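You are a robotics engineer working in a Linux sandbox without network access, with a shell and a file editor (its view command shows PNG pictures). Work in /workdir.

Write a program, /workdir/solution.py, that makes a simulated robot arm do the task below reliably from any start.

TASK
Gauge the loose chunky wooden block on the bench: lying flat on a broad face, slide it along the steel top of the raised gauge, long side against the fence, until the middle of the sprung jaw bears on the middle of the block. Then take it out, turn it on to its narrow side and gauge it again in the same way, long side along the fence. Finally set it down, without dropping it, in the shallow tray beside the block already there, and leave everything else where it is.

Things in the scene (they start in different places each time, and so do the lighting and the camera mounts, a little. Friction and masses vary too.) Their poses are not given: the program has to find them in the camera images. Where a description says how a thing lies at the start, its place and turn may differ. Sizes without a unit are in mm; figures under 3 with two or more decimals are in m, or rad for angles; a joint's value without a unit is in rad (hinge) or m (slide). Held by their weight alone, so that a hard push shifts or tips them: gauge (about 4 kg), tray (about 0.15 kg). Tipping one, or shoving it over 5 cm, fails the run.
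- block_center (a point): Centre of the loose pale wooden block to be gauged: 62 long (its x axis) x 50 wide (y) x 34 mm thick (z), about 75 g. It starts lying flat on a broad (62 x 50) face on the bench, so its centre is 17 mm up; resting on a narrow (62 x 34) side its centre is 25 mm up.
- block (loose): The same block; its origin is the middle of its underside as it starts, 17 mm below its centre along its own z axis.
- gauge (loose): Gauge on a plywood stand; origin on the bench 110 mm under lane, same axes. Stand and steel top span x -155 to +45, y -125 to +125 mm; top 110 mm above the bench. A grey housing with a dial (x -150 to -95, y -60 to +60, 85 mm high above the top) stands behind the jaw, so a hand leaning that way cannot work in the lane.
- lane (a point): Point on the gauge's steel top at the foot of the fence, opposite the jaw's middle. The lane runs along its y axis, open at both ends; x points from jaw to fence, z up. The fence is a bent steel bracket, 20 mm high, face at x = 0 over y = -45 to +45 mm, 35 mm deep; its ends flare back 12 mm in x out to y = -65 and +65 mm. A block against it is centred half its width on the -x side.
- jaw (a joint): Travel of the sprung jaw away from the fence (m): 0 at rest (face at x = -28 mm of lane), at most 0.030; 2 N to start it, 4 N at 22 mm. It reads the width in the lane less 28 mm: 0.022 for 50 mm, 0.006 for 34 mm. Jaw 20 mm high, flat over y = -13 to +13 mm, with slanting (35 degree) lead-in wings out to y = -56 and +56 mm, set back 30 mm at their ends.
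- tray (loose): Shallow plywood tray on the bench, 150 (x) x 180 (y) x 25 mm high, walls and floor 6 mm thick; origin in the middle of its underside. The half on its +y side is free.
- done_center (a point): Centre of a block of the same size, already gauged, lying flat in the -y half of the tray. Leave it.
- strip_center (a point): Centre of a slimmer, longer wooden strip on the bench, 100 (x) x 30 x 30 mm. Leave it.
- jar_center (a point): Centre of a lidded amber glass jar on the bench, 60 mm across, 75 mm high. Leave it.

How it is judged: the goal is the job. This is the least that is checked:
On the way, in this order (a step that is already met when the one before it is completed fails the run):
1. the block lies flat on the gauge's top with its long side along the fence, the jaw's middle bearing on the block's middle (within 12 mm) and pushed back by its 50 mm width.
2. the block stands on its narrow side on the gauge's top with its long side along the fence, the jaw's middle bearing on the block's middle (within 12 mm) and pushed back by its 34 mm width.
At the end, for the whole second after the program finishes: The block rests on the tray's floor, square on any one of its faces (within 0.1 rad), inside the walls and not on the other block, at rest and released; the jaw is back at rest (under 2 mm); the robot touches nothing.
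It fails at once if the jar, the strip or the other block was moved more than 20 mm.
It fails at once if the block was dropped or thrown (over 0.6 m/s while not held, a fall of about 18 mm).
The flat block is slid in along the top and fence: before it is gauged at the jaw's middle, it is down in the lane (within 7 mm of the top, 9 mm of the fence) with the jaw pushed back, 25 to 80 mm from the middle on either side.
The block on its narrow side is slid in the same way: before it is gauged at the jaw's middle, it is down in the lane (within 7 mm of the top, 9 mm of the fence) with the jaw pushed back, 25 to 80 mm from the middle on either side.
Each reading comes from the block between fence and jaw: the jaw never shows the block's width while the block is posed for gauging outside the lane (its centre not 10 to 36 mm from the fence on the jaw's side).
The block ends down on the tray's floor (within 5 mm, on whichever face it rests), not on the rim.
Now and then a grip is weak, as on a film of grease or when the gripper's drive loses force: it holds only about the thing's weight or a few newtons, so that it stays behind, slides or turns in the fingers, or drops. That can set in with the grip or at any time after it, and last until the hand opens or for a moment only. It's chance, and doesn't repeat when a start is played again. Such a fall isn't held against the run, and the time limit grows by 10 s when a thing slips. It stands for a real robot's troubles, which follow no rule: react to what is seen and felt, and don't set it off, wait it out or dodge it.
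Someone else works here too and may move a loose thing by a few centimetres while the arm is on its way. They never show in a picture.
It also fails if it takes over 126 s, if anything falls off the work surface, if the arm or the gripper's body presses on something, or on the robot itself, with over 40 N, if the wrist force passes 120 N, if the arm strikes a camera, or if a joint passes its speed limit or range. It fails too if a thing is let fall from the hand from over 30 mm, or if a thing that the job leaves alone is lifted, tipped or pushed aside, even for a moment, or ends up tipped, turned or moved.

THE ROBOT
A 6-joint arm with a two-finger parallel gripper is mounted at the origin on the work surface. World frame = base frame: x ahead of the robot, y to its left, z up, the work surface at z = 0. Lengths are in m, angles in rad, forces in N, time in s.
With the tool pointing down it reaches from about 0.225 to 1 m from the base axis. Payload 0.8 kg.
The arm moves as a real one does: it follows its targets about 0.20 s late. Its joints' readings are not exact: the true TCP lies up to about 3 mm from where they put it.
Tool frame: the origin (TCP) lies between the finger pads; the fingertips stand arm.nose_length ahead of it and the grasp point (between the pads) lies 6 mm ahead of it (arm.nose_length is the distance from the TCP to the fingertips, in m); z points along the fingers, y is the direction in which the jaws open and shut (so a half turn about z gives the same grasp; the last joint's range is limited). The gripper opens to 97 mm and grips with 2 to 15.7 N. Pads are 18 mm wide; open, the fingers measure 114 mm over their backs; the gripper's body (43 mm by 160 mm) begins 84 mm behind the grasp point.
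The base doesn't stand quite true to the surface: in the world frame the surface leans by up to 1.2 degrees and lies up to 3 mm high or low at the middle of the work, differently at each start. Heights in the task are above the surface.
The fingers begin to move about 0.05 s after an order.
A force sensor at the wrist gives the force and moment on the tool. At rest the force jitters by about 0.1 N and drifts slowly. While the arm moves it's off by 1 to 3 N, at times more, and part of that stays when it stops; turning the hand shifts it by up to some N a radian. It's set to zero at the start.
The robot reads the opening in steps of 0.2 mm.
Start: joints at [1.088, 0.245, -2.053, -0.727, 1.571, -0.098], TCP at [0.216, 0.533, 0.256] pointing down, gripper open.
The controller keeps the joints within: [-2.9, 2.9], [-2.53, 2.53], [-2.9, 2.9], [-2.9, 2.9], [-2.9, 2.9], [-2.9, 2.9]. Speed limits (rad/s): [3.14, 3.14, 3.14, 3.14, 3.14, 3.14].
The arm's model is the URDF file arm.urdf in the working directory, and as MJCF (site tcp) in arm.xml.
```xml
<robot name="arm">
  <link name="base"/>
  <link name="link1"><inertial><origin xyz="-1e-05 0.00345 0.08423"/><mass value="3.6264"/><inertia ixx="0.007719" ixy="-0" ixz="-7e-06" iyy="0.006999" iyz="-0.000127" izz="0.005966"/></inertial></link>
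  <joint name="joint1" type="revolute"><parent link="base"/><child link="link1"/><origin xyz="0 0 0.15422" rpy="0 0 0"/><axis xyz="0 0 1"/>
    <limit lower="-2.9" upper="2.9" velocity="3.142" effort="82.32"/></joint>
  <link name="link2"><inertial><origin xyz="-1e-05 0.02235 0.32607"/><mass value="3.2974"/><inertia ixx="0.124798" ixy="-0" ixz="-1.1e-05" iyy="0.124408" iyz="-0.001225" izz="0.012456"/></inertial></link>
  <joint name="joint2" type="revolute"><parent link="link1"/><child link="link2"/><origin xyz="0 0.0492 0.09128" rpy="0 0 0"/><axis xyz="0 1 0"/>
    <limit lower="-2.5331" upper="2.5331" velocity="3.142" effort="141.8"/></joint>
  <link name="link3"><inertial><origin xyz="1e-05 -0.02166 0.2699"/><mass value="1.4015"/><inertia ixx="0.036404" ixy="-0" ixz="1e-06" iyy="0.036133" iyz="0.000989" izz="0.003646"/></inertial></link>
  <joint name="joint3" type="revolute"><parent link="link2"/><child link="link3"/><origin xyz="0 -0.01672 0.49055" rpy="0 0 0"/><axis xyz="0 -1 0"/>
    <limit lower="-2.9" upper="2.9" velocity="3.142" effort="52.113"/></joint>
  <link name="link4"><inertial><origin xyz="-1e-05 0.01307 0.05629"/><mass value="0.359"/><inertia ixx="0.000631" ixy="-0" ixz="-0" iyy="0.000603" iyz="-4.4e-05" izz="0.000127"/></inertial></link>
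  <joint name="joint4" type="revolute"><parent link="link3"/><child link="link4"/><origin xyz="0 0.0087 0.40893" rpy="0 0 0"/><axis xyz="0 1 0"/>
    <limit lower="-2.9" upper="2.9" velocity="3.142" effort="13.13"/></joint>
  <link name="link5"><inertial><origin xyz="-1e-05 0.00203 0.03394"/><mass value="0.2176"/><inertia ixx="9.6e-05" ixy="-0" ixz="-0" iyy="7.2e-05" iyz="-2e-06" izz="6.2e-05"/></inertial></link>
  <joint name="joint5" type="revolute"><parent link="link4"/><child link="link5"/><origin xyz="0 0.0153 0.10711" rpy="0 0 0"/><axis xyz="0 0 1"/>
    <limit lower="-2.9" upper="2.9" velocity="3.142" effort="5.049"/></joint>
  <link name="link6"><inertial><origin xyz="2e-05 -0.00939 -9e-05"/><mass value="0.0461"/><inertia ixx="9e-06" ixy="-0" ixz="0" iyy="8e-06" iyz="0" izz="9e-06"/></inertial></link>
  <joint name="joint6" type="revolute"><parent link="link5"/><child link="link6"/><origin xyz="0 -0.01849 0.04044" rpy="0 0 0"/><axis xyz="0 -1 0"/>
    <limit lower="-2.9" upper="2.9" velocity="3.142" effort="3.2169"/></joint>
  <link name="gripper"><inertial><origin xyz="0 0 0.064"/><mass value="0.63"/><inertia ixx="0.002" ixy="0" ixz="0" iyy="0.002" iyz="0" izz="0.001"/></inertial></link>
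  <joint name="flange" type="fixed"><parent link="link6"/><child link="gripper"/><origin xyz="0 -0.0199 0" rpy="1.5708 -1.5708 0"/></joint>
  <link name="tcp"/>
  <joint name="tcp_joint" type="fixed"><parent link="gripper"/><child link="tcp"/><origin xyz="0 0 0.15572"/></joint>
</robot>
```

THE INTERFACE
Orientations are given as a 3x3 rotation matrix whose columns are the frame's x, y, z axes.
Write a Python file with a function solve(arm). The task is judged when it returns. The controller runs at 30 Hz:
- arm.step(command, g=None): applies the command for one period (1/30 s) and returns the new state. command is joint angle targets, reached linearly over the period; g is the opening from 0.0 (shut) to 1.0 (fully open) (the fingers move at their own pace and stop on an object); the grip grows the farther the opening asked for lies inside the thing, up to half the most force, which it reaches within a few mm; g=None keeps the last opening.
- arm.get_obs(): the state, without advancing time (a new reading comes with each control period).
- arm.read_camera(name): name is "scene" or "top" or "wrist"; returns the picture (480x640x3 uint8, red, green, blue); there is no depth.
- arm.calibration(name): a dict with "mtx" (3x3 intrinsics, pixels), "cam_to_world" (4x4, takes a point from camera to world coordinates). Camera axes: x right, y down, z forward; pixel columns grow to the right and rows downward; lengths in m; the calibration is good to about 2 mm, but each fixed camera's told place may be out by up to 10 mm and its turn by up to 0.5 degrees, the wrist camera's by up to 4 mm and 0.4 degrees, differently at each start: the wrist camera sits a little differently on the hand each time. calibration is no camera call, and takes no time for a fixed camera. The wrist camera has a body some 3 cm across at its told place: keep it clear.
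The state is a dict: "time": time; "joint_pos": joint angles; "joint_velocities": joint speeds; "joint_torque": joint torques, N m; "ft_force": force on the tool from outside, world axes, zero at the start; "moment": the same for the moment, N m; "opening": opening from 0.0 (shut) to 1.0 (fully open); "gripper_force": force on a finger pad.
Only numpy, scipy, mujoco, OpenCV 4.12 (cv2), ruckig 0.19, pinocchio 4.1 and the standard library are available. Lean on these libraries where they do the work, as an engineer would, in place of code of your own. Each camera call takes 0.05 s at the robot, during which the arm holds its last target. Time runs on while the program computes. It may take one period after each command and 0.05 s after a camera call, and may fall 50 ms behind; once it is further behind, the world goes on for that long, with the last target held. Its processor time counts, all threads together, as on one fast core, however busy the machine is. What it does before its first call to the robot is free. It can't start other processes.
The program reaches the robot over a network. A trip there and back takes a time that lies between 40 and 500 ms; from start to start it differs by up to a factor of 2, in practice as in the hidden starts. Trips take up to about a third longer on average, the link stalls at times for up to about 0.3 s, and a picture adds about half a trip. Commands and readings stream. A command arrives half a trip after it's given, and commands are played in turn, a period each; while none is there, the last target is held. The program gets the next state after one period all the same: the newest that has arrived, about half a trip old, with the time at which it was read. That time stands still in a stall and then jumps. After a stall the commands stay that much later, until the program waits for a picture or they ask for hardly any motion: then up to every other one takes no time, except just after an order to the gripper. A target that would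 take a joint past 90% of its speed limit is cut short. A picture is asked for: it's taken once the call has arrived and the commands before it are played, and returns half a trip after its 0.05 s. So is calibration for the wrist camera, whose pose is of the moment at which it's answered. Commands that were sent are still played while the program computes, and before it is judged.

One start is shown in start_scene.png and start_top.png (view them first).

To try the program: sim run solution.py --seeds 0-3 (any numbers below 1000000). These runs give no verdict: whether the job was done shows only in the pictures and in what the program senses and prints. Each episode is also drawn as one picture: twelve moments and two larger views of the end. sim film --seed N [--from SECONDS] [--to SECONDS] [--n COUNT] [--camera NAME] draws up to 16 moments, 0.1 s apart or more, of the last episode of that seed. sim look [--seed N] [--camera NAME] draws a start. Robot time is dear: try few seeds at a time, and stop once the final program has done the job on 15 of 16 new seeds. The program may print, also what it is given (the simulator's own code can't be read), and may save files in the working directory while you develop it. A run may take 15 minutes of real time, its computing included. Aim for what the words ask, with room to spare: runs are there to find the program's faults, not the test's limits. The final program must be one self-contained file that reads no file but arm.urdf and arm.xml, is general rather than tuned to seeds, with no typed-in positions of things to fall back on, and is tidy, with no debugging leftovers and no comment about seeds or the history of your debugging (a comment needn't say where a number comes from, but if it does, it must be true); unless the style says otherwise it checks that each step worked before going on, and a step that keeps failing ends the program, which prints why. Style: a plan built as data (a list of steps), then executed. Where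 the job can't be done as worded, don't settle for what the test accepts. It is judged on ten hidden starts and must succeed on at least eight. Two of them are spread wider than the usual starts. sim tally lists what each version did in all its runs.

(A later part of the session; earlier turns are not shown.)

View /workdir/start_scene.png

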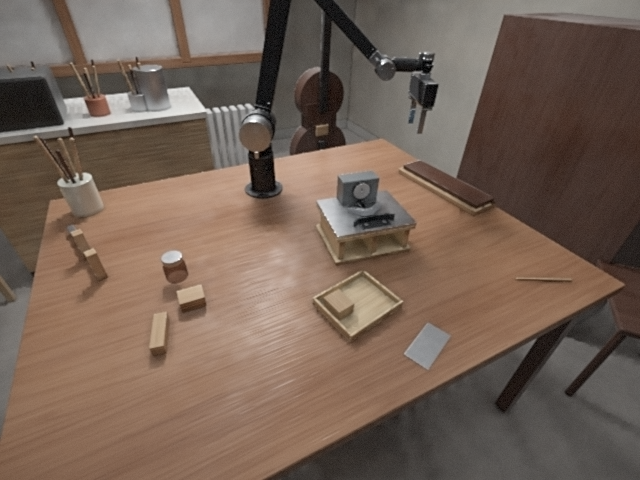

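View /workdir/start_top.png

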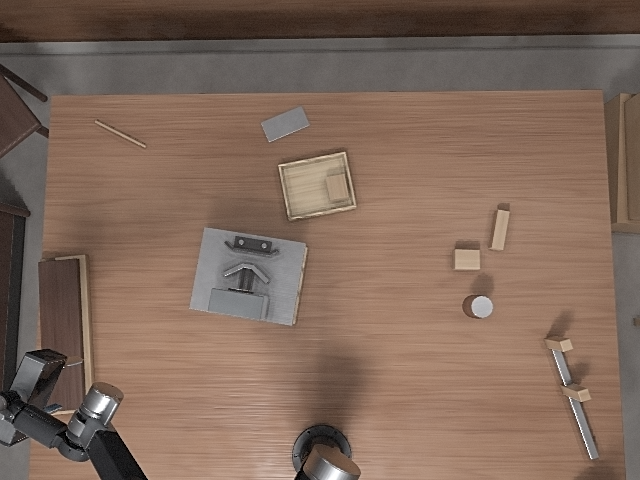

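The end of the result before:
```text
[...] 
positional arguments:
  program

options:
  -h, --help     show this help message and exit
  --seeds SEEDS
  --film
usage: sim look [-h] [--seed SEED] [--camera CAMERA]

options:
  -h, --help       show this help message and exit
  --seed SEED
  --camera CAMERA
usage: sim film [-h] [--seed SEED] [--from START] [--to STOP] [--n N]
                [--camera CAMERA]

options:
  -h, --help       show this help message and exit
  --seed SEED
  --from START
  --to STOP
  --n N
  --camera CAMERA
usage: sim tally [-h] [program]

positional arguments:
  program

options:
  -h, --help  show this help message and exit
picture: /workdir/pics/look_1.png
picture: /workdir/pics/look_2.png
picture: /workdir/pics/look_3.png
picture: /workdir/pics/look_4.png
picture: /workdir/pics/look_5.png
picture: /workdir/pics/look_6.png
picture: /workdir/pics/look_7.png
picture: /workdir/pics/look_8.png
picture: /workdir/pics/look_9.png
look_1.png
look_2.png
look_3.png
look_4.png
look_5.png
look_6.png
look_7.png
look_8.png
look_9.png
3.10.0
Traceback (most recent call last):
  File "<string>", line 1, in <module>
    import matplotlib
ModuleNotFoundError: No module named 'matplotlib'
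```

```bash
cd /workdir; python -c "
import cv2,numpy as np
I=[cv2.imread(f'pics/look_{i}.png') for i in range(1,10)]
print([i.shape for i in I])
cv2.imwrite('m.png',np.vstack([np.hstack(I[k:k+3]) for k in (0,3,6)]))"
```

View /workdir/m.png

```text
[(480, 640, 3), (480, 640, 3), (480, 640, 3), (480, 640, 3), (480, 640, 3), (480, 640, 3), (480, 640, 3), (480, 640, 3), (480, 640, 3)]
```

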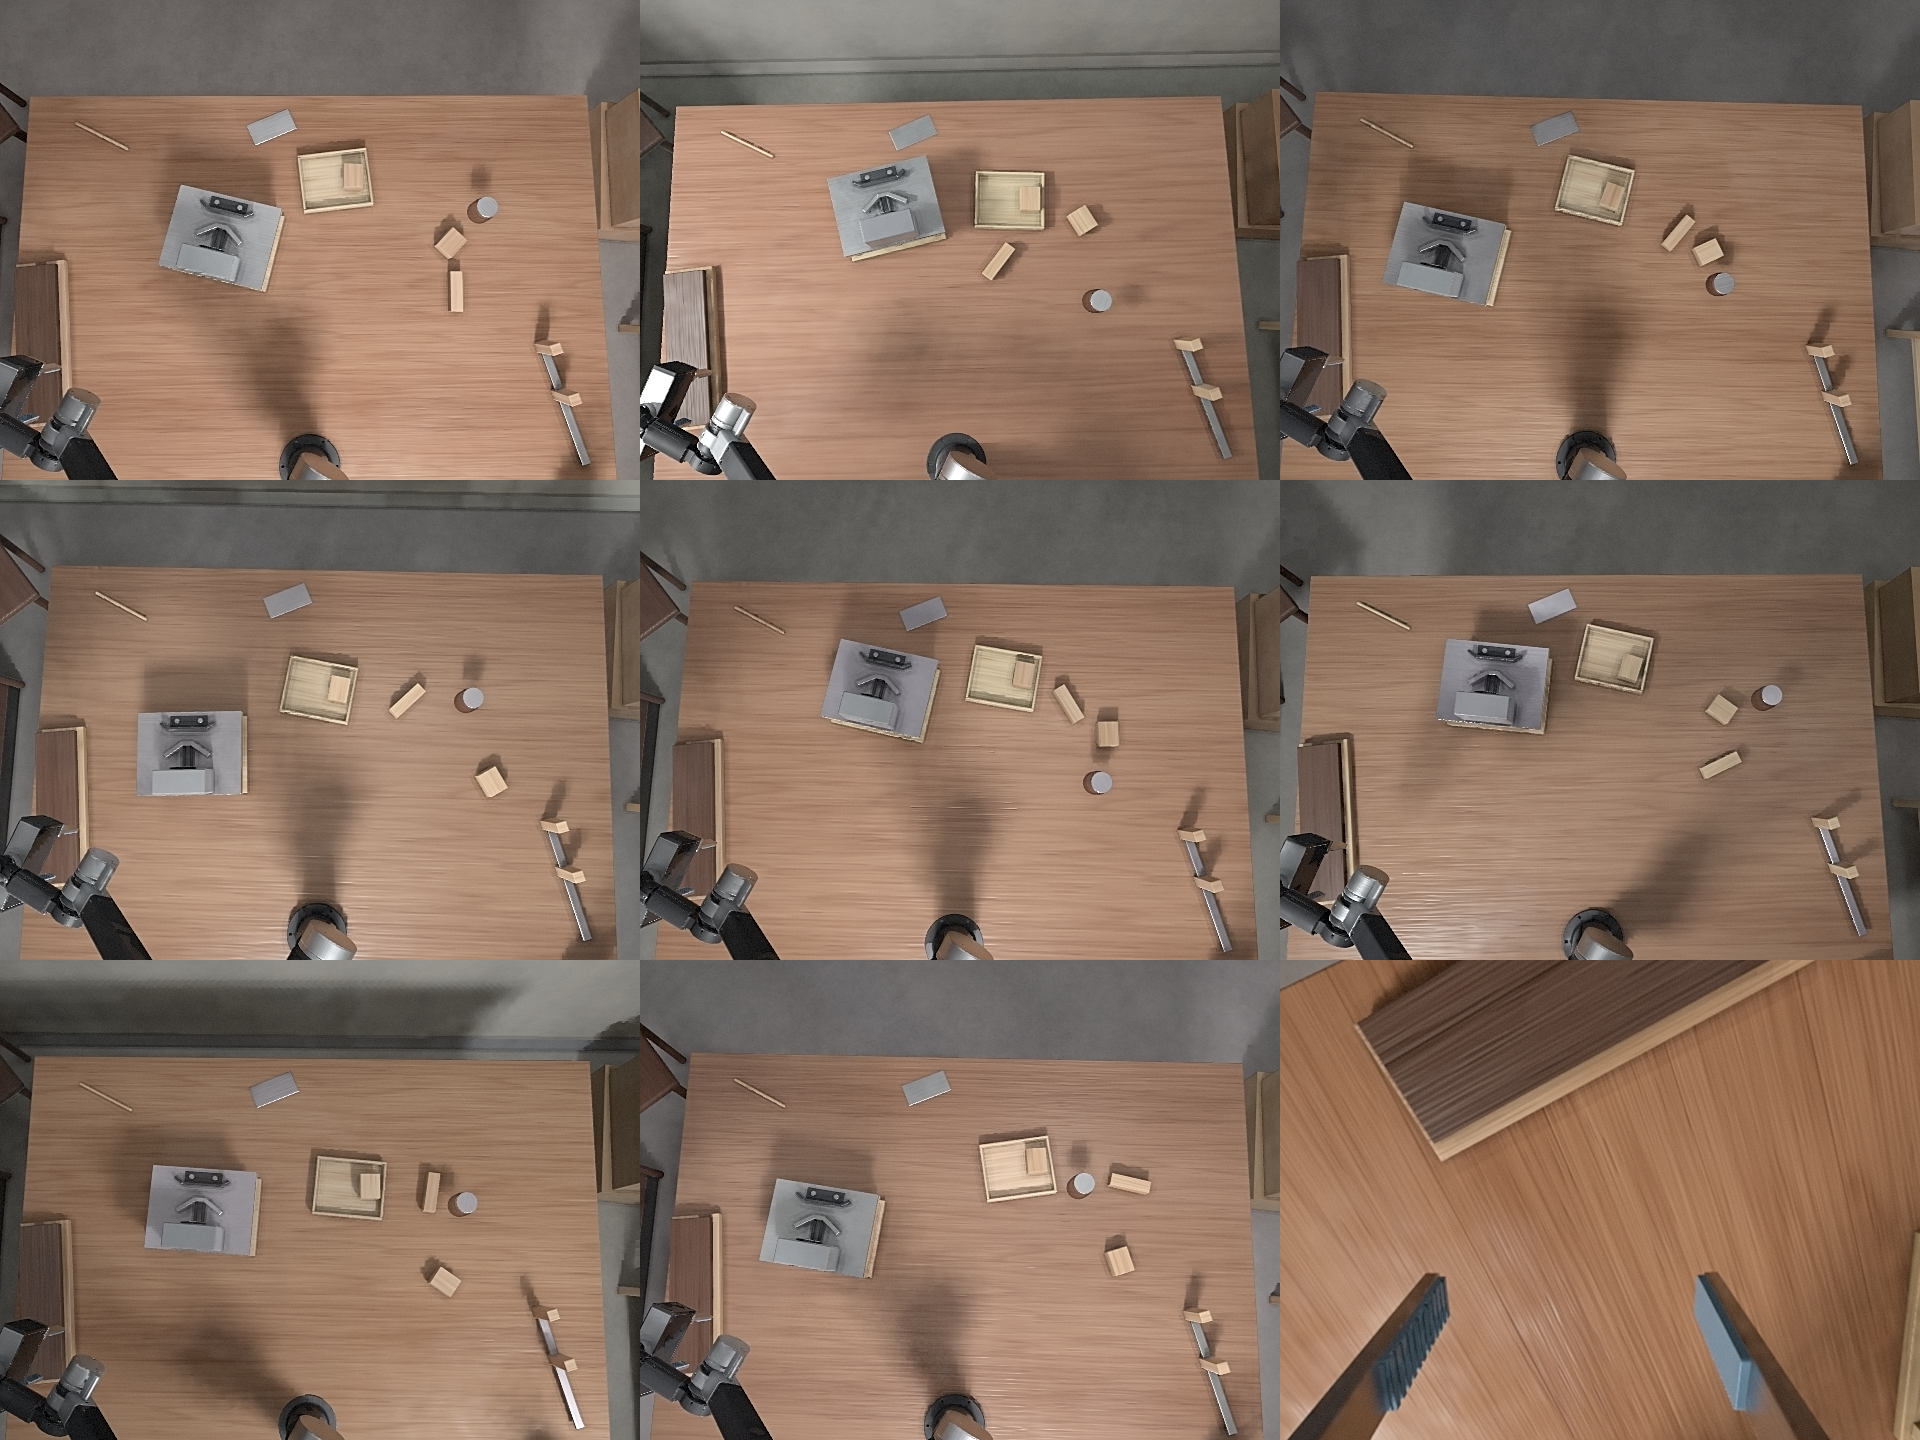

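```bash
cd /workdir; mkdir -p d; cat > probe.py <<'E'
import numpy as np, pickle, glob, time
def solve(arm):
    n=len(glob.glob('/workdir/d/start_*.pkl'))
    D={}
    D['obs']=arm.get_obs()
    for c in ('top','scene','wrist'):
        D[c]=(arm.read_camera(c),arm.calibration(c))
        print(c,arm.get_obs()['time'])
    print(arm.nose_length,[a for a in dir(arm) if a[0]!='_'])
    import os
    pickle.dump(D,open(f'/workdir/d/start_{time.time_ns()}.pkl','wb'))
    np.set_printoptions(precision=4,suppress=True)
    print(D['obs']);print(D['top'][1],D['scene'][1],D['wrist'][1])
E
sim run probe.py --seeds 0-1; ls d; sim tally
```

```text
seed 0: ran (3.06 s)
  peaks (forces smoothed over 0.04 s; joint_speed as a share of its limit): {'wrist_N': 0.02, 'joint_speed': 0.0}
  printed:
    top 0.3333
    scene 0.8167
    wrist 1.6167
    0.017 ['Unreachable', 'calibration', 'get_obs', 'nose_length', 'read_camera', 'step']
    {'time': 0.0, 'joint_pos': array([ 1.0876,  0.2458, -2.0532, -0.7262,  1.5708, -0.0984]), 'joint_velocities': array([ 0.0005, -0.0002, -0.001 , -0.0011, -0.0008,  0.    ]), 'joint_torque': array([ -0.0299, -18.5206,   7.9451,  -1.5102,  -0.0066,   0.0102]), 'ft_force': array([0., 0., 0.]), 'moment': array([-0.0001, -0.001 ,  0.0006]), 'gripper_force': 0.0, 'opening': 0.999585749792875}
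    {'mtx': array([[493.8692,   0.    , 316.6332],
           [  0.    , 493.8692, 245.4782],
           [  0.    ,   0.    ,   1.    ]]), 'cam_to_world': array([[-0.0102, -0.9919,  0.1269,  0.3848],
           [-0.9999,  0.0113,  0.0082, -0.0288],
           [-0.0096, -0.1268, -0.9919,  1.2689],
           [ 0.    ,  0.    ,  0.    ,  1.    ]])} {'mtx': array([[345.0158,   0.    , 317.0084],
           [  0.    , 345.0158, 239.2532],
           [  0.    ,   0.    ,   1.    ]]), 'cam_to_world': array([[ 0.5013,  0.5646, -0.6557,  1.159 ],
           [ 0.8652, -0.3147,  0.3904, -0.3848],
           [ 0.0141, -0.763 , -0.6463,  0.7223],
           [ 0.    ,  0.    ,  0.    ,  1.    ]])} {'mtx': array([[434.2435,   0.    , 311.3742],
           [  0.    , 434.2435, 241.8771],
           [  0.    ,   0.    ,   1.    ]]), 'cam_to_world': array([[ 0.927 , -0.3573, -0.1144,  0.2556],
           [-0.3752, -0.8826, -0.2833,  0.6061],
           [ 0.0003,  0.3055, -0.9522,  0.3899],
           [ 0.    ,  0.    ,  0.    ,  1.    ]])}
seed 1: ran (2.88 s)
  peaks (forces smoothed over 0.04 s; joint_speed as a share of its limit): {'wrist_N': 0.02, 'joint_speed': 0.0}
  printed:
    top 0.3083
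    scene 0.75
    wrist 1.45
    0.017 ['Unreachable', 'calibration', 'get_obs', 'nose_length', 'read_camera', 'step']
    {'time': 0.0, 'joint_pos': array([ 1.0876,  0.2458, -2.0532, -0.7262,  1.5708, -0.0984]), 'joint_velocities': array([-0.0001,  0.0003, -0.0008,  0.0004,  0.0014,  0.001 ]), 'joint_torque': array([ -0.2042, -13.419 ,  10.1443,  -1.5162,   0.0167,   0.0237]), 'ft_force': array([0., 0., 0.]), 'moment': array([0.0116, 0.0078, 0.0044]), 'gripper_force': 0.0, 'opening': 0.999585749792875}
    {'mtx': array([[493.8692,   0.    , 316.6332],
           [  0.    , 493.8692, 245.4782],
           [  0.    ,   0.    ,   1.    ]]), 'cam_to_world': array([[-0.02  , -0.9926,  0.1199,  0.3832],
           [-0.9998,  0.0204,  0.0024, -0.0012],
           [-0.0048, -0.1198, -0.9928,  1.2866],
           [ 0.    ,  0.    ,  0.    ,  1.    ]])} {'mtx': array([[345.0158,   0.    , 317.0084],
           [  0.    , 345.0158, 239.2532],
           [  0.    ,   0.    ,   1.    ]]), 'cam_to_world': array([[ 0.525 ,  0.522 , -0.6722,  1.1745],
           [ 0.8511, -0.3221,  0.4147, -0.3963],
           [-0.0001, -0.7898, -0.6133,  0.6714],
           [ 0.    ,  0.    ,  0.    ,  1.    ]])} {'mtx': array([[434.2435,   0.    , 311.3742],
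           [  0.    , 434.2435, 241.8771],
           [  0.    ,   0.    ,   1.    ]]), 'cam_to_world': array([[ 0.927 , -0.3573, -0.1144,  0.2556],
           [-0.3751, -0.8826, -0.2833,  0.6062],
           [ 0.0003,  0.3055, -0.9522,  0.39  ],
           [ 0.    ,  0.    ,  0.    ,  1.    ]])}
2 run
start_1799212957212951915.pkl
start_1799212957642822704.pkl
version 1, probe.py: 2 runs, on seeds 0-1; peak wrist force 0 N, highest fall 0 mm, largest shift of a thing to be left alone 0 mm
The program as it stands hasn't run.
```

```bash
cd /workdir; cat > probe.py <<'E'
import numpy as np, pickle, time
def solve(arm):
    D={}
    for c in ('top','scene'):
        D[c]=(arm.read_camera(c),arm.calibration(c))
    pickle.dump(D,open(f'/workdir/d/start_{time.time_ns()}.pkl','wb'))
E
sim run probe.py --seeds 2-15 | grep -v peaks; python - <<'E'
import pickle,glob,numpy as np,mujoco,cv2
np.set_printoptions(precision=4,suppress=True)
F=sorted(glob.glob('d/start_*'))
D=pickle.load(open(F[0],'rb'))
m=mujoco.MjModel.from_xml_path('arm.xml');d=mujoco.MjData(m);d.qpos[:]=D['obs']['joint_pos'];mujoco.mj_kinematics(m,d)
T=np.eye(4);T[:3,:3]=d.site_xmat[0].reshape(3,3);T[:3,3]=d.site_xpos[0]
print(T);print(np.linalg.inv(T)@D['wrist'][1]['cam_to_world']); print(d.xpos)
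I=[pickle.load(open(f,'rb'))['top'][0][:,:,::-1] for f in F]
cv2.imwrite('m.png',np.vstack([np.hstack([i[80:400,100:580] for i in I[k:k+4]]) for k in (0,4,8,12)]))
cv2.imwrite('m2.png',cv2.resize(I[0][130:330,140:540],None,fx=4,fy=4,interpolation=cv2.INTER_CUBIC))
E
```

View /workdir/m.png

View /workdir/m2.png

```text
seed 2: ran (2.33 s)
seed 3: ran (1.95 s)
seed 4: ran (2.36 s)
seed 5: ran (2.4 s)
seed 6: ran (2.12 s)
seed 7: ran (2.22 s)
seed 8: ran (2.08 s)
seed 9: ran (2.15 s)
seed 10: ran (1.94 s)
seed 11: ran (2.31 s)
seed 12: ran (2.21 s)
seed 13: ran (2.41 s)
seed 14: ran (2.2 s)
seed 15: ran (2.02 s)
14 run
[[ 0.3754  0.9269 -0.001   0.2156]
 [ 0.9269 -0.3754 -0.0018  0.5325]
 [-0.002  -0.0002 -1.      0.2547]
 [ 0.      0.      0.      1.    ]]
[[ 0.0002 -0.9528 -0.3036  0.083 ]
 [ 1.      0.0001  0.0005  0.0094]
 [-0.0005 -0.3036  0.9528 -0.1354]
 [ 0.      0.      0.      1.    ]]
[[ 0.      0.      0.    ]
 [ 0.      0.      0.1542]
 [-0.0436  0.0229  0.2455]
 [ 0.0267  0.1208  0.7213]
 [ 0.1608  0.3951  0.4492]
 [ 0.197   0.4971  0.4489]
 [ 0.2158  0.5328  0.4304]
 [ 0.2158  0.5328  0.4105]]
```

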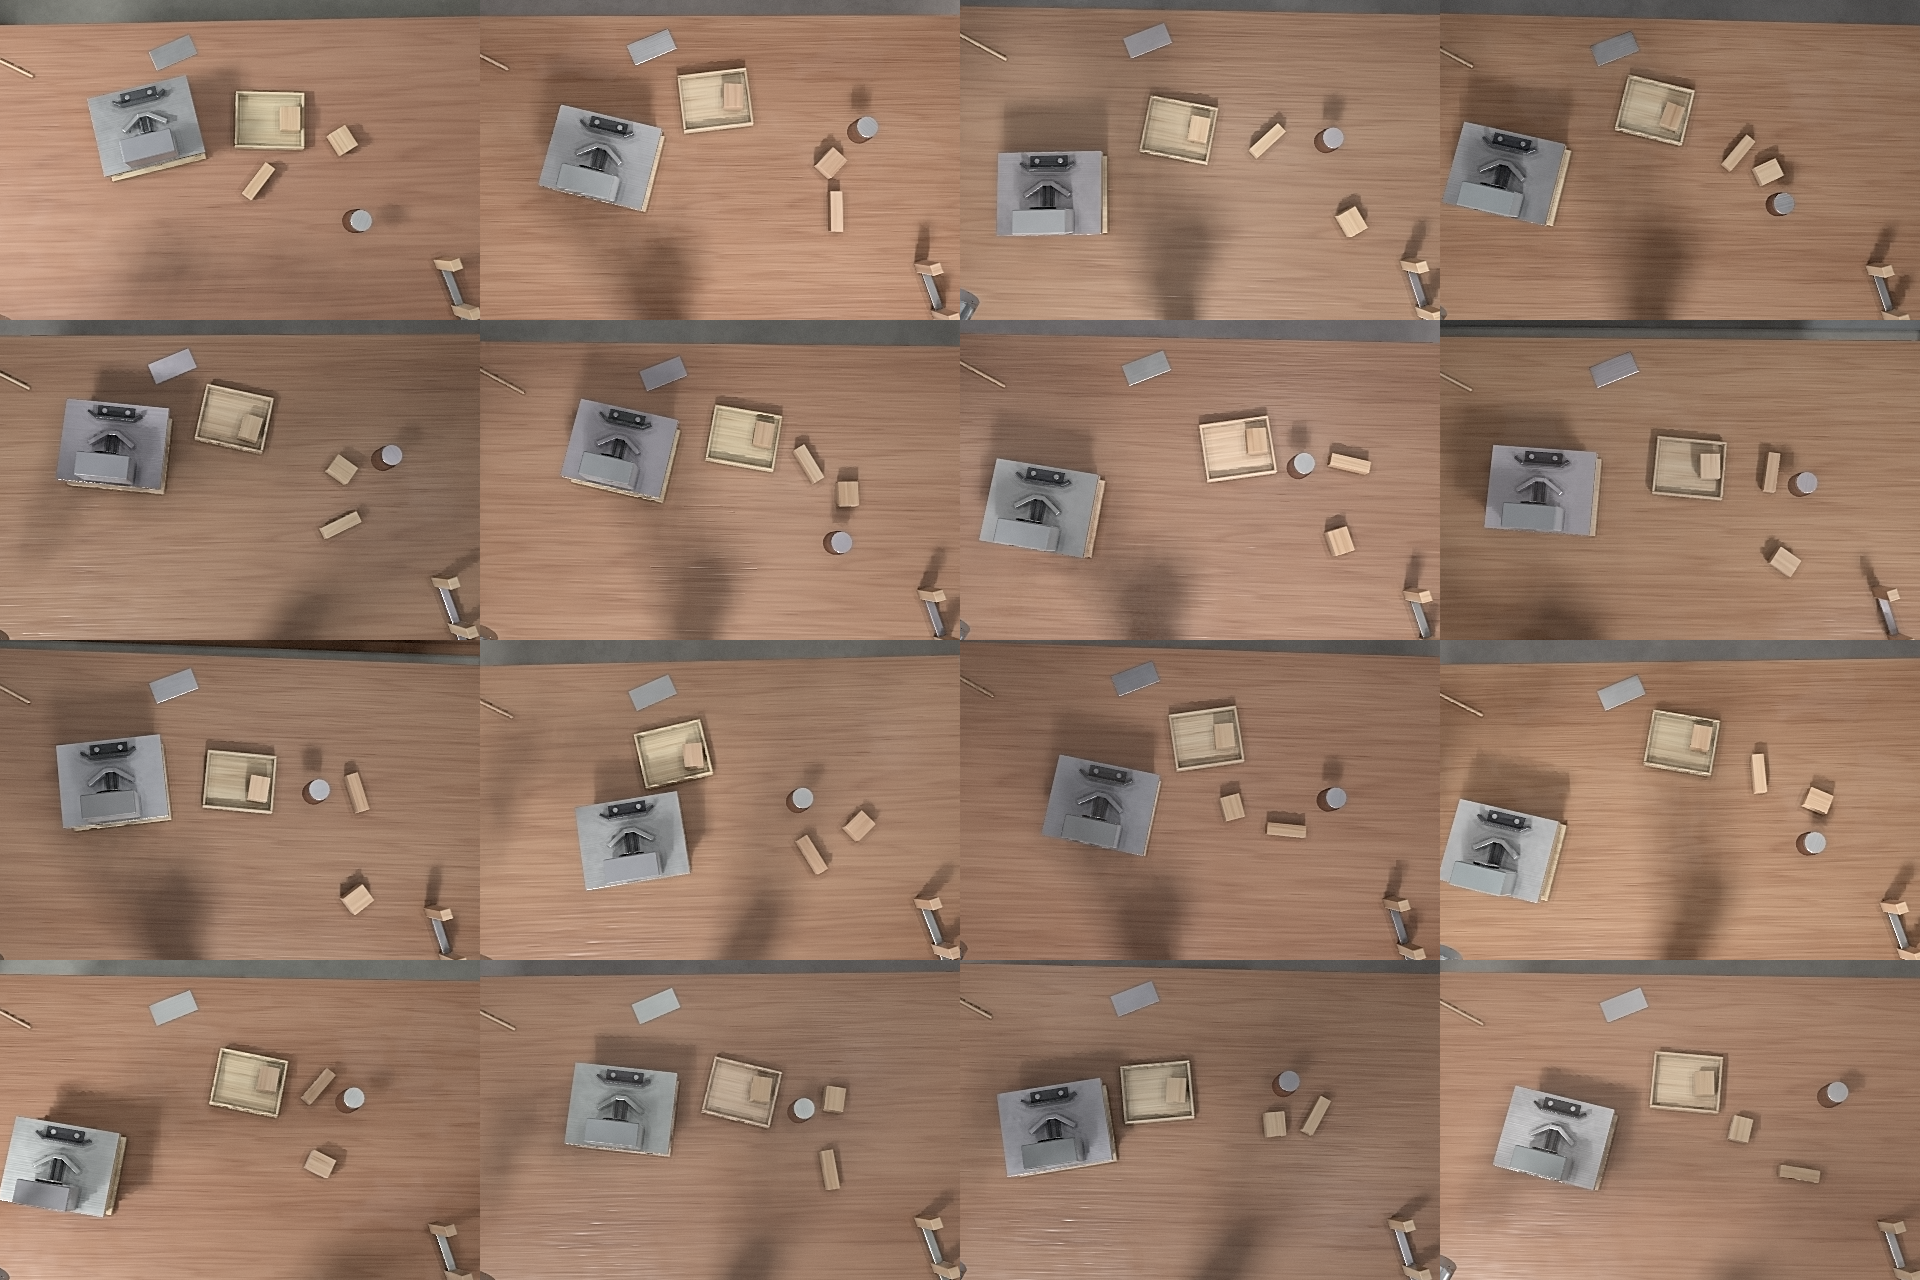

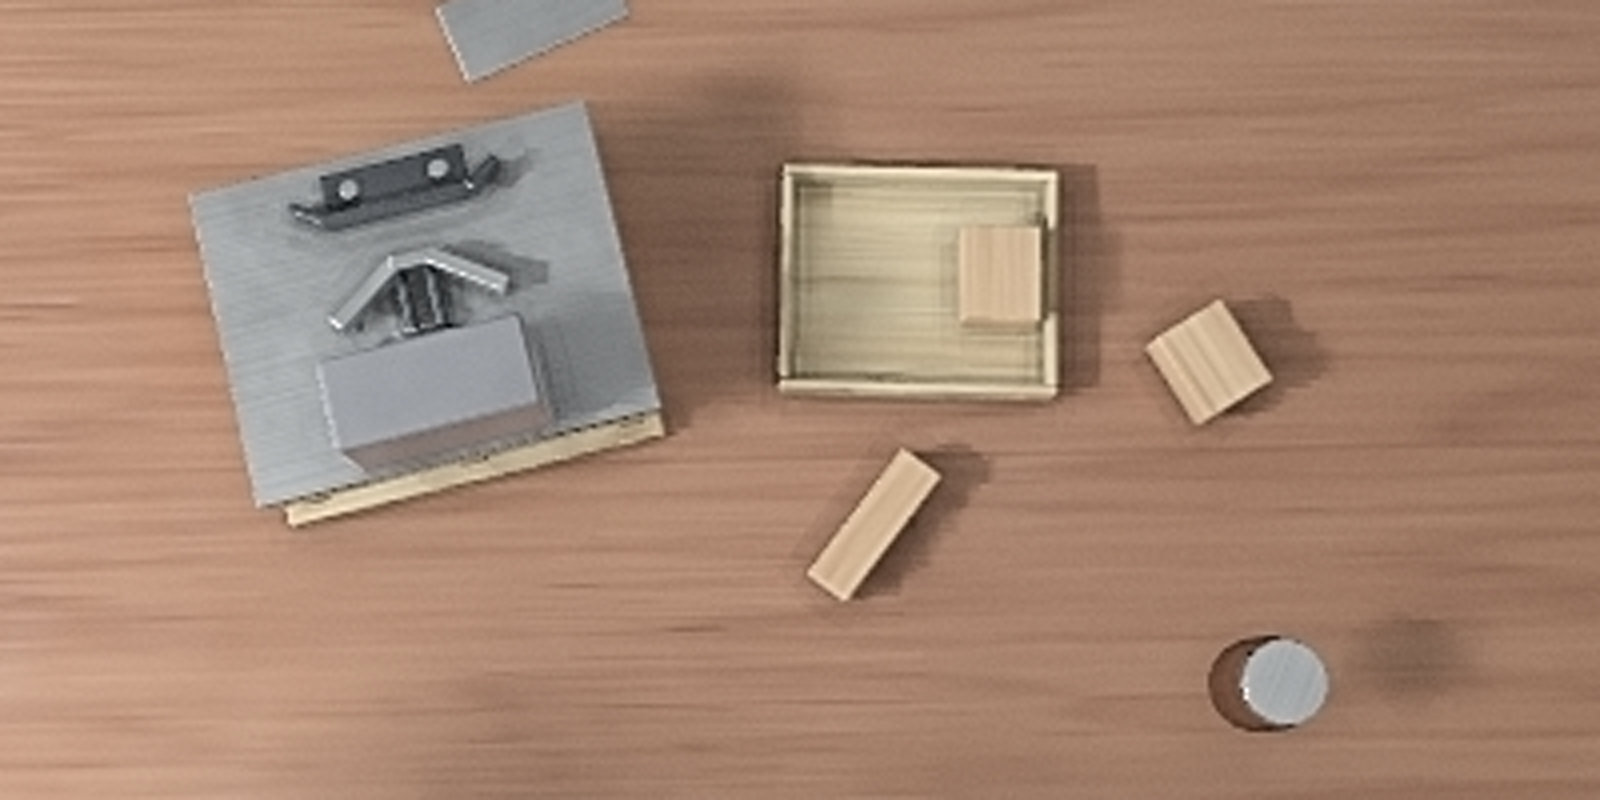

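```bash
cd /workdir; python - <<'E'
import pickle,glob,numpy as np,cv2
F=sorted(glob.glob('d/start_*'))
O=[]
for k in (0,4,6,12,13,14):
  row=[]
  for c in ('top','scene'):
    I=pickle.load(open(F[k],'rb'))[c][0]
    L=np.log(cv2.GaussianBlur(I.astype(np.float32),(0,0),1)+4)
    a=L[...,0]-L[...,1]; b=L[...,1]-L[...,2]
    ma,mb=np.median(a[200:400,150:500]),np.median(b[200:400,150:500]); print(k,c,ma,mb)
    h=np.arctan2(b,a)-np.arctan2(mb,ma); s=np.hypot(a,b)/np.hypot(ma,mb)
    row+= [np.clip(128+h*300,0,255)[100:380,100:580],np.clip(s*128,0,255)[100:380,100:580]]
  O.append(np.hstack(row))
cv2.imwrite('m.png',np.vstack(O).astype(np.uint8))
E
```

View /workdir/m.png

```text
0 top 0.24675179 0.17605114
0 scene 0.24149895 0.19275951
4 top 0.20928764 0.17366648
4 scene 0.2120781 0.17755151
6 top 0.2221973 0.15655375
6 scene 0.21714306 0.17829204
12 top 0.250767 0.1943357
12 scene 0.23280835 0.20042658
13 top 0.21906161 0.1645062
13 scene 0.20632148 0.17895842
14 top 0.21477556 0.15625119
14 scene 0.20353007 0.17144275
```

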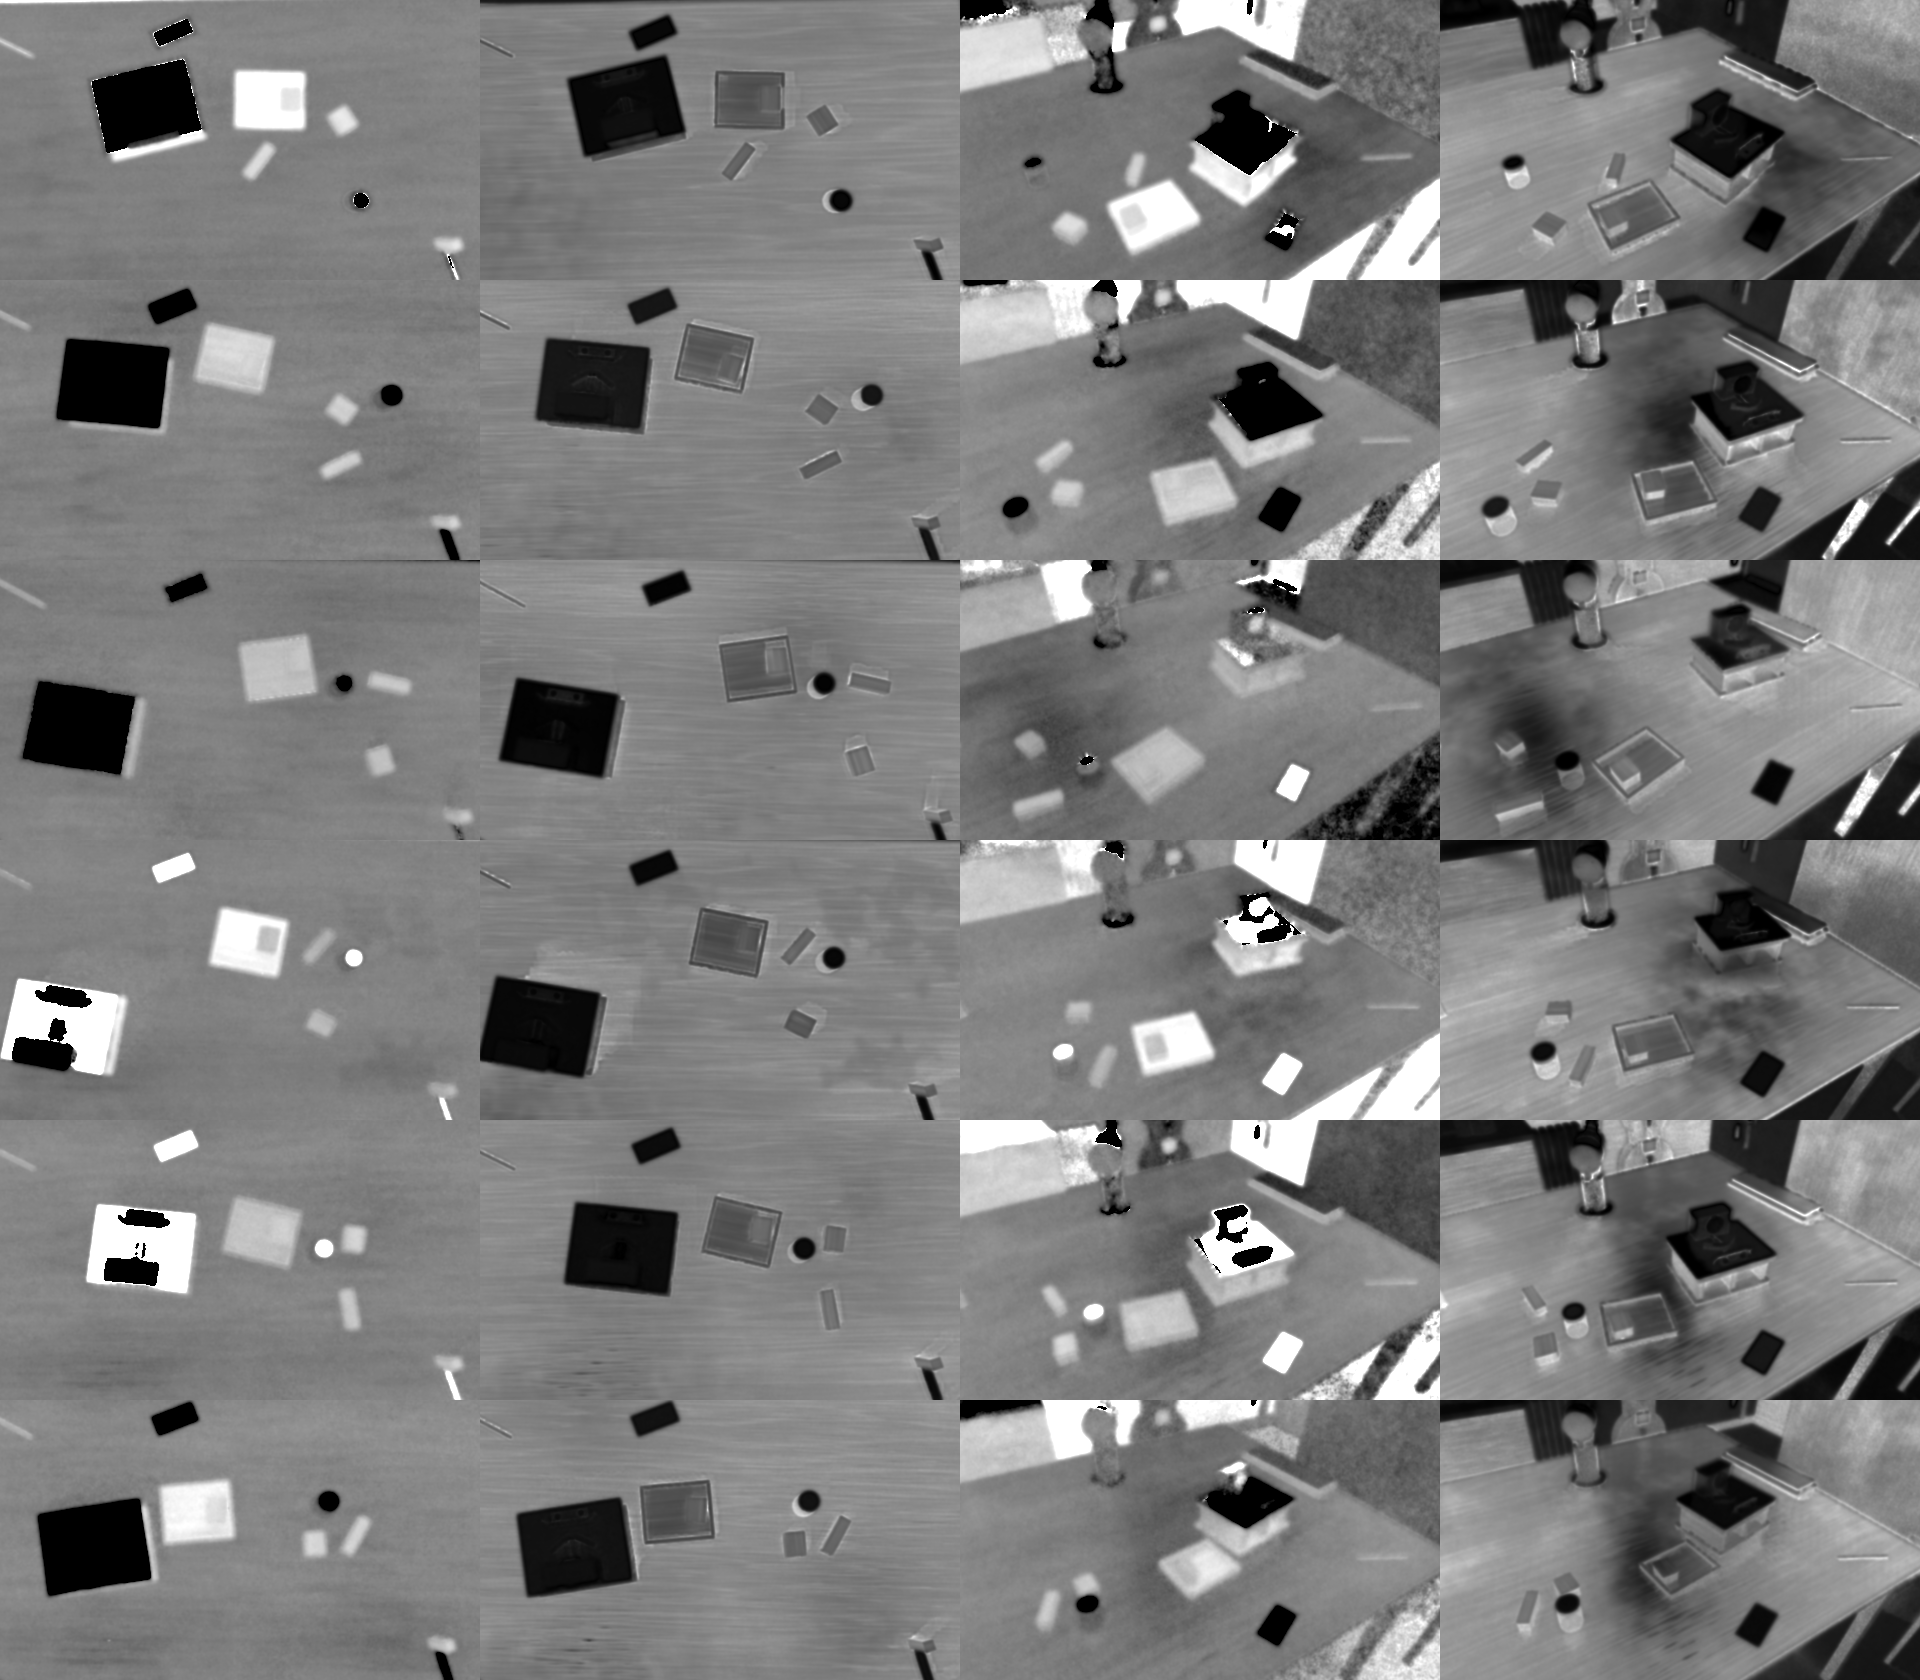

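```bash
cd /workdir; cat > base.py <<'E'
import cv2, mujoco, numpy as np
from scipy.spatial.transform import Rotation
def pose(p=(0,0,0),R=np.eye(3)):
    T=np.eye(4);T[:3,:3]=R;T[:3,3]=p;return T
def rot(a,t): return Rotation.from_euler(a,t).as_matrix()
def colour(I):
    L=np.log(cv2.GaussianBlur(I.astype(np.float32),(0,0),1)+4)
    a=L[...,0]-L[...,1]; b=L[...,1]-L[...,2]
    ma,mb=np.median(a[200:400:4,150:500:4]),np.median(b[200:400:4,150:500:4])
    return np.arctan2(b,a)-np.arctan2(mb,ma), np.hypot(a,b)/np.hypot(ma,mb)
CELL=.004
def match(mask,cal,z,size):
    T=np.linalg.inv(cal['cam_to_world'])
    G=np.array([[0,CELL,.1],[CELL,0,-.6],[0,0,z],[0,0,1]])
    H=cal['mtx']@T[:3]@G
    o=cv2.warpPerspective(mask.astype(np.float32),H,(300,210),flags=cv2.WARP_INVERSE_MAP|cv2.INTER_LINEAR)
    r=int(np.hypot(*size)/2/CELL)+6
    X,Y=np.mgrid[-r:r+1,-r:r+1]*CELL
    best=(-9,)
    for yaw in np.arange(-np.pi/2,np.pi/2,np.pi/24):
        d=np.maximum(abs(X*np.cos(yaw)+Y*np.sin(yaw))-size[0]/2,abs(-X*np.sin(yaw)+Y*np.cos(yaw))-size[1]/2)
        i=d<0;e=(d>.004)&(d<.016)
        s=cv2.filter2D(o,-1,(i/i.sum()-e/e.sum()).astype(np.float32),borderType=cv2.BORDER_CONSTANT)
        _,v,_,(c,rr)=cv2.minMaxLoc(s)
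        if v>best[0]: best=(v,.1+rr*CELL,-.6+c*CELL,yaw)
    return best
def survey(I,cal):
    h,s=colour(I)
    grey=s<.45; pale=(h>.075)&~grey
    return dict(gauge=match(grey,cal,.11,(.2,.25)),tray=match(pale,cal,.02,(.15,.18)),block=match(pale,cal,.025,(.066,.054)),strip=match(pale,cal,.02,(.104,.034)),jar=match(grey,cal,.075,(.053,.053)))
E
python - <<'E'
from base import *
import pickle,glob,time
np.set_printoptions(precision=2,suppress=True,linewidth=200)
F=sorted(glob.glob('d/start_*'))
for f in F:
    t=time.process_time();S=survey(*pickle.load(open(f,'rb'))['top']);print(*[np.array(v) for v in S.values()],round(time.process_time()-t,2))
I=[pickle.load(open(f,'rb'))['wrist'][0][270:,:,::-1] for f in F[:2]]
cv2.imwrite('m.png',cv2.resize(np.vstack(I),None,fx=3,fy=3,interpolation=cv2.INTER_CUBIC))
E
```

View /workdir/m.png

```text
[0.97 0.63 0.17 0.26] [ 0.7   0.66 -0.14 -0.13] [ 0.87  0.6  -0.32  0.52] [ 0.95  0.49 -0.1  -0.65] [ 0.8   0.81  0.13 -1.18] 0.69
[ 0.98  0.56  0.21 -0.26] [ 0.78  0.72 -0.07  0.13] [ 0.7   0.55 -0.36 -0.79] [ 0.75  0.43 -0.37 -0.13] [ 0.8   0.85  0.07 -1.18] 0.61
[0.98 0.44 0.31 0.  ] [ 0.83  0.62  0.   -0.13] [ 0.93  0.39 -0.44  0.39] [ 0.97  0.59 -0.23 -0.79] [ 0.8   0.82  0.11 -1.18] 0.45
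[ 0.92  0.51  0.35 -0.26] [ 0.77  0.7  -0.01 -0.26] [ 0.96  0.54 -0.31 -1.18] [ 0.94  0.59 -0.23 -0.65] [ 0.79  0.86  0.07 -1.18] 0.44
[ 0.99  0.63  0.23 -0.13] [ 0.82  0.71 -0.06 -0.26] [ 0.92  0.57 -0.34  0.92] [ 0.96  0.42 -0.33 -1.18] [ 0.8   0.82  0.12 -1.18] 0.44
[ 0.96  0.62  0.19 -0.26] [ 0.78  0.67 -0.12 -0.13] [ 0.97  0.52 -0.38  0.  ] [ 0.94  0.6  -0.29  0.52] [ 0.8   0.81  0.12 -1.18] 0.47
[ 0.99  0.46  0.33 -0.13] [ 0.93  0.64 -0.15  0.13] [ 0.97  0.41 -0.4   0.26] [ 0.9   0.61 -0.43  1.31] [ 0.8   0.82  0.12 -1.18] 0.44
[0.91 0.52 0.26 0.  ] [ 0.96  0.6  -0.1  -0.13] [ 0.63  0.36 -0.35  0.79] [ 0.55  0.54 -0.06  1.44] [ 0.8   0.82  0.12 -1.18] 0.65
[0.99 0.58 0.22 0.13] [ 0.78  0.6  -0.08 -0.13] [ 0.96  0.31 -0.39 -0.92] [ 0.95  0.59 -0.39  0.26] [ 0.81  0.58 -0.28 -1.57] 0.66
[0.99 0.46 0.15 0.13] [0.7  0.7  0.05 0.26] [ 0.73  0.49 -0.43 -0.79] [ 0.59  0.42 -0.3   0.65] [ 0.81  0.56 -0.27 -1.57] 0.66
[ 0.95  0.51  0.16 -0.13] [ 0.85  0.7  -0.09  0.13] [ 0.98  0.52 -0.16  0.26] [ 0.96  0.46 -0.3  -1.57] [ 0.8   0.84  0.07 -1.18] 0.6
[ 0.96  0.41  0.38 -0.26] [ 0.82  0.7  -0.06 -0.13] [ 0.79  0.54 -0.42  1.18] [ 0.88  0.62 -0.26  0.13] [ 0.81  0.43 -0.38 -1.57] 0.66
[ 0.98  0.43  0.36 -0.13] [ 0.71  0.66 -0.1  -0.13] [ 0.96  0.44 -0.28  1.05] [ 0.94  0.64 -0.28 -0.65] [ 0.82  0.6  -0.35 -1.57] 0.59
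[ 0.99  0.58  0.18 -0.13] [ 0.92  0.63 -0.12 -0.26] [ 0.96  0.61 -0.36 -0.13] [ 0.89  0.42 -0.34  0.13] [ 0.82  0.58 -0.27 -1.57] 0.65
[0.94 0.5  0.28 0.13] [0.77 0.6  0.04 0.13] [ 0.91  0.53 -0.26  0.13] [ 0.93  0.55 -0.37 -0.52] [ 0.8   0.84  0.08 -1.18] 0.66
[ 0.97  0.48  0.26 -0.26] [ 0.82  0.64 -0.07 -0.13] [ 0.96  0.52 -0.21 -0.13] [ 0.98  0.41 -0.36  1.44] [ 0.8   0.82  0.12 -1.18] 0.65
```

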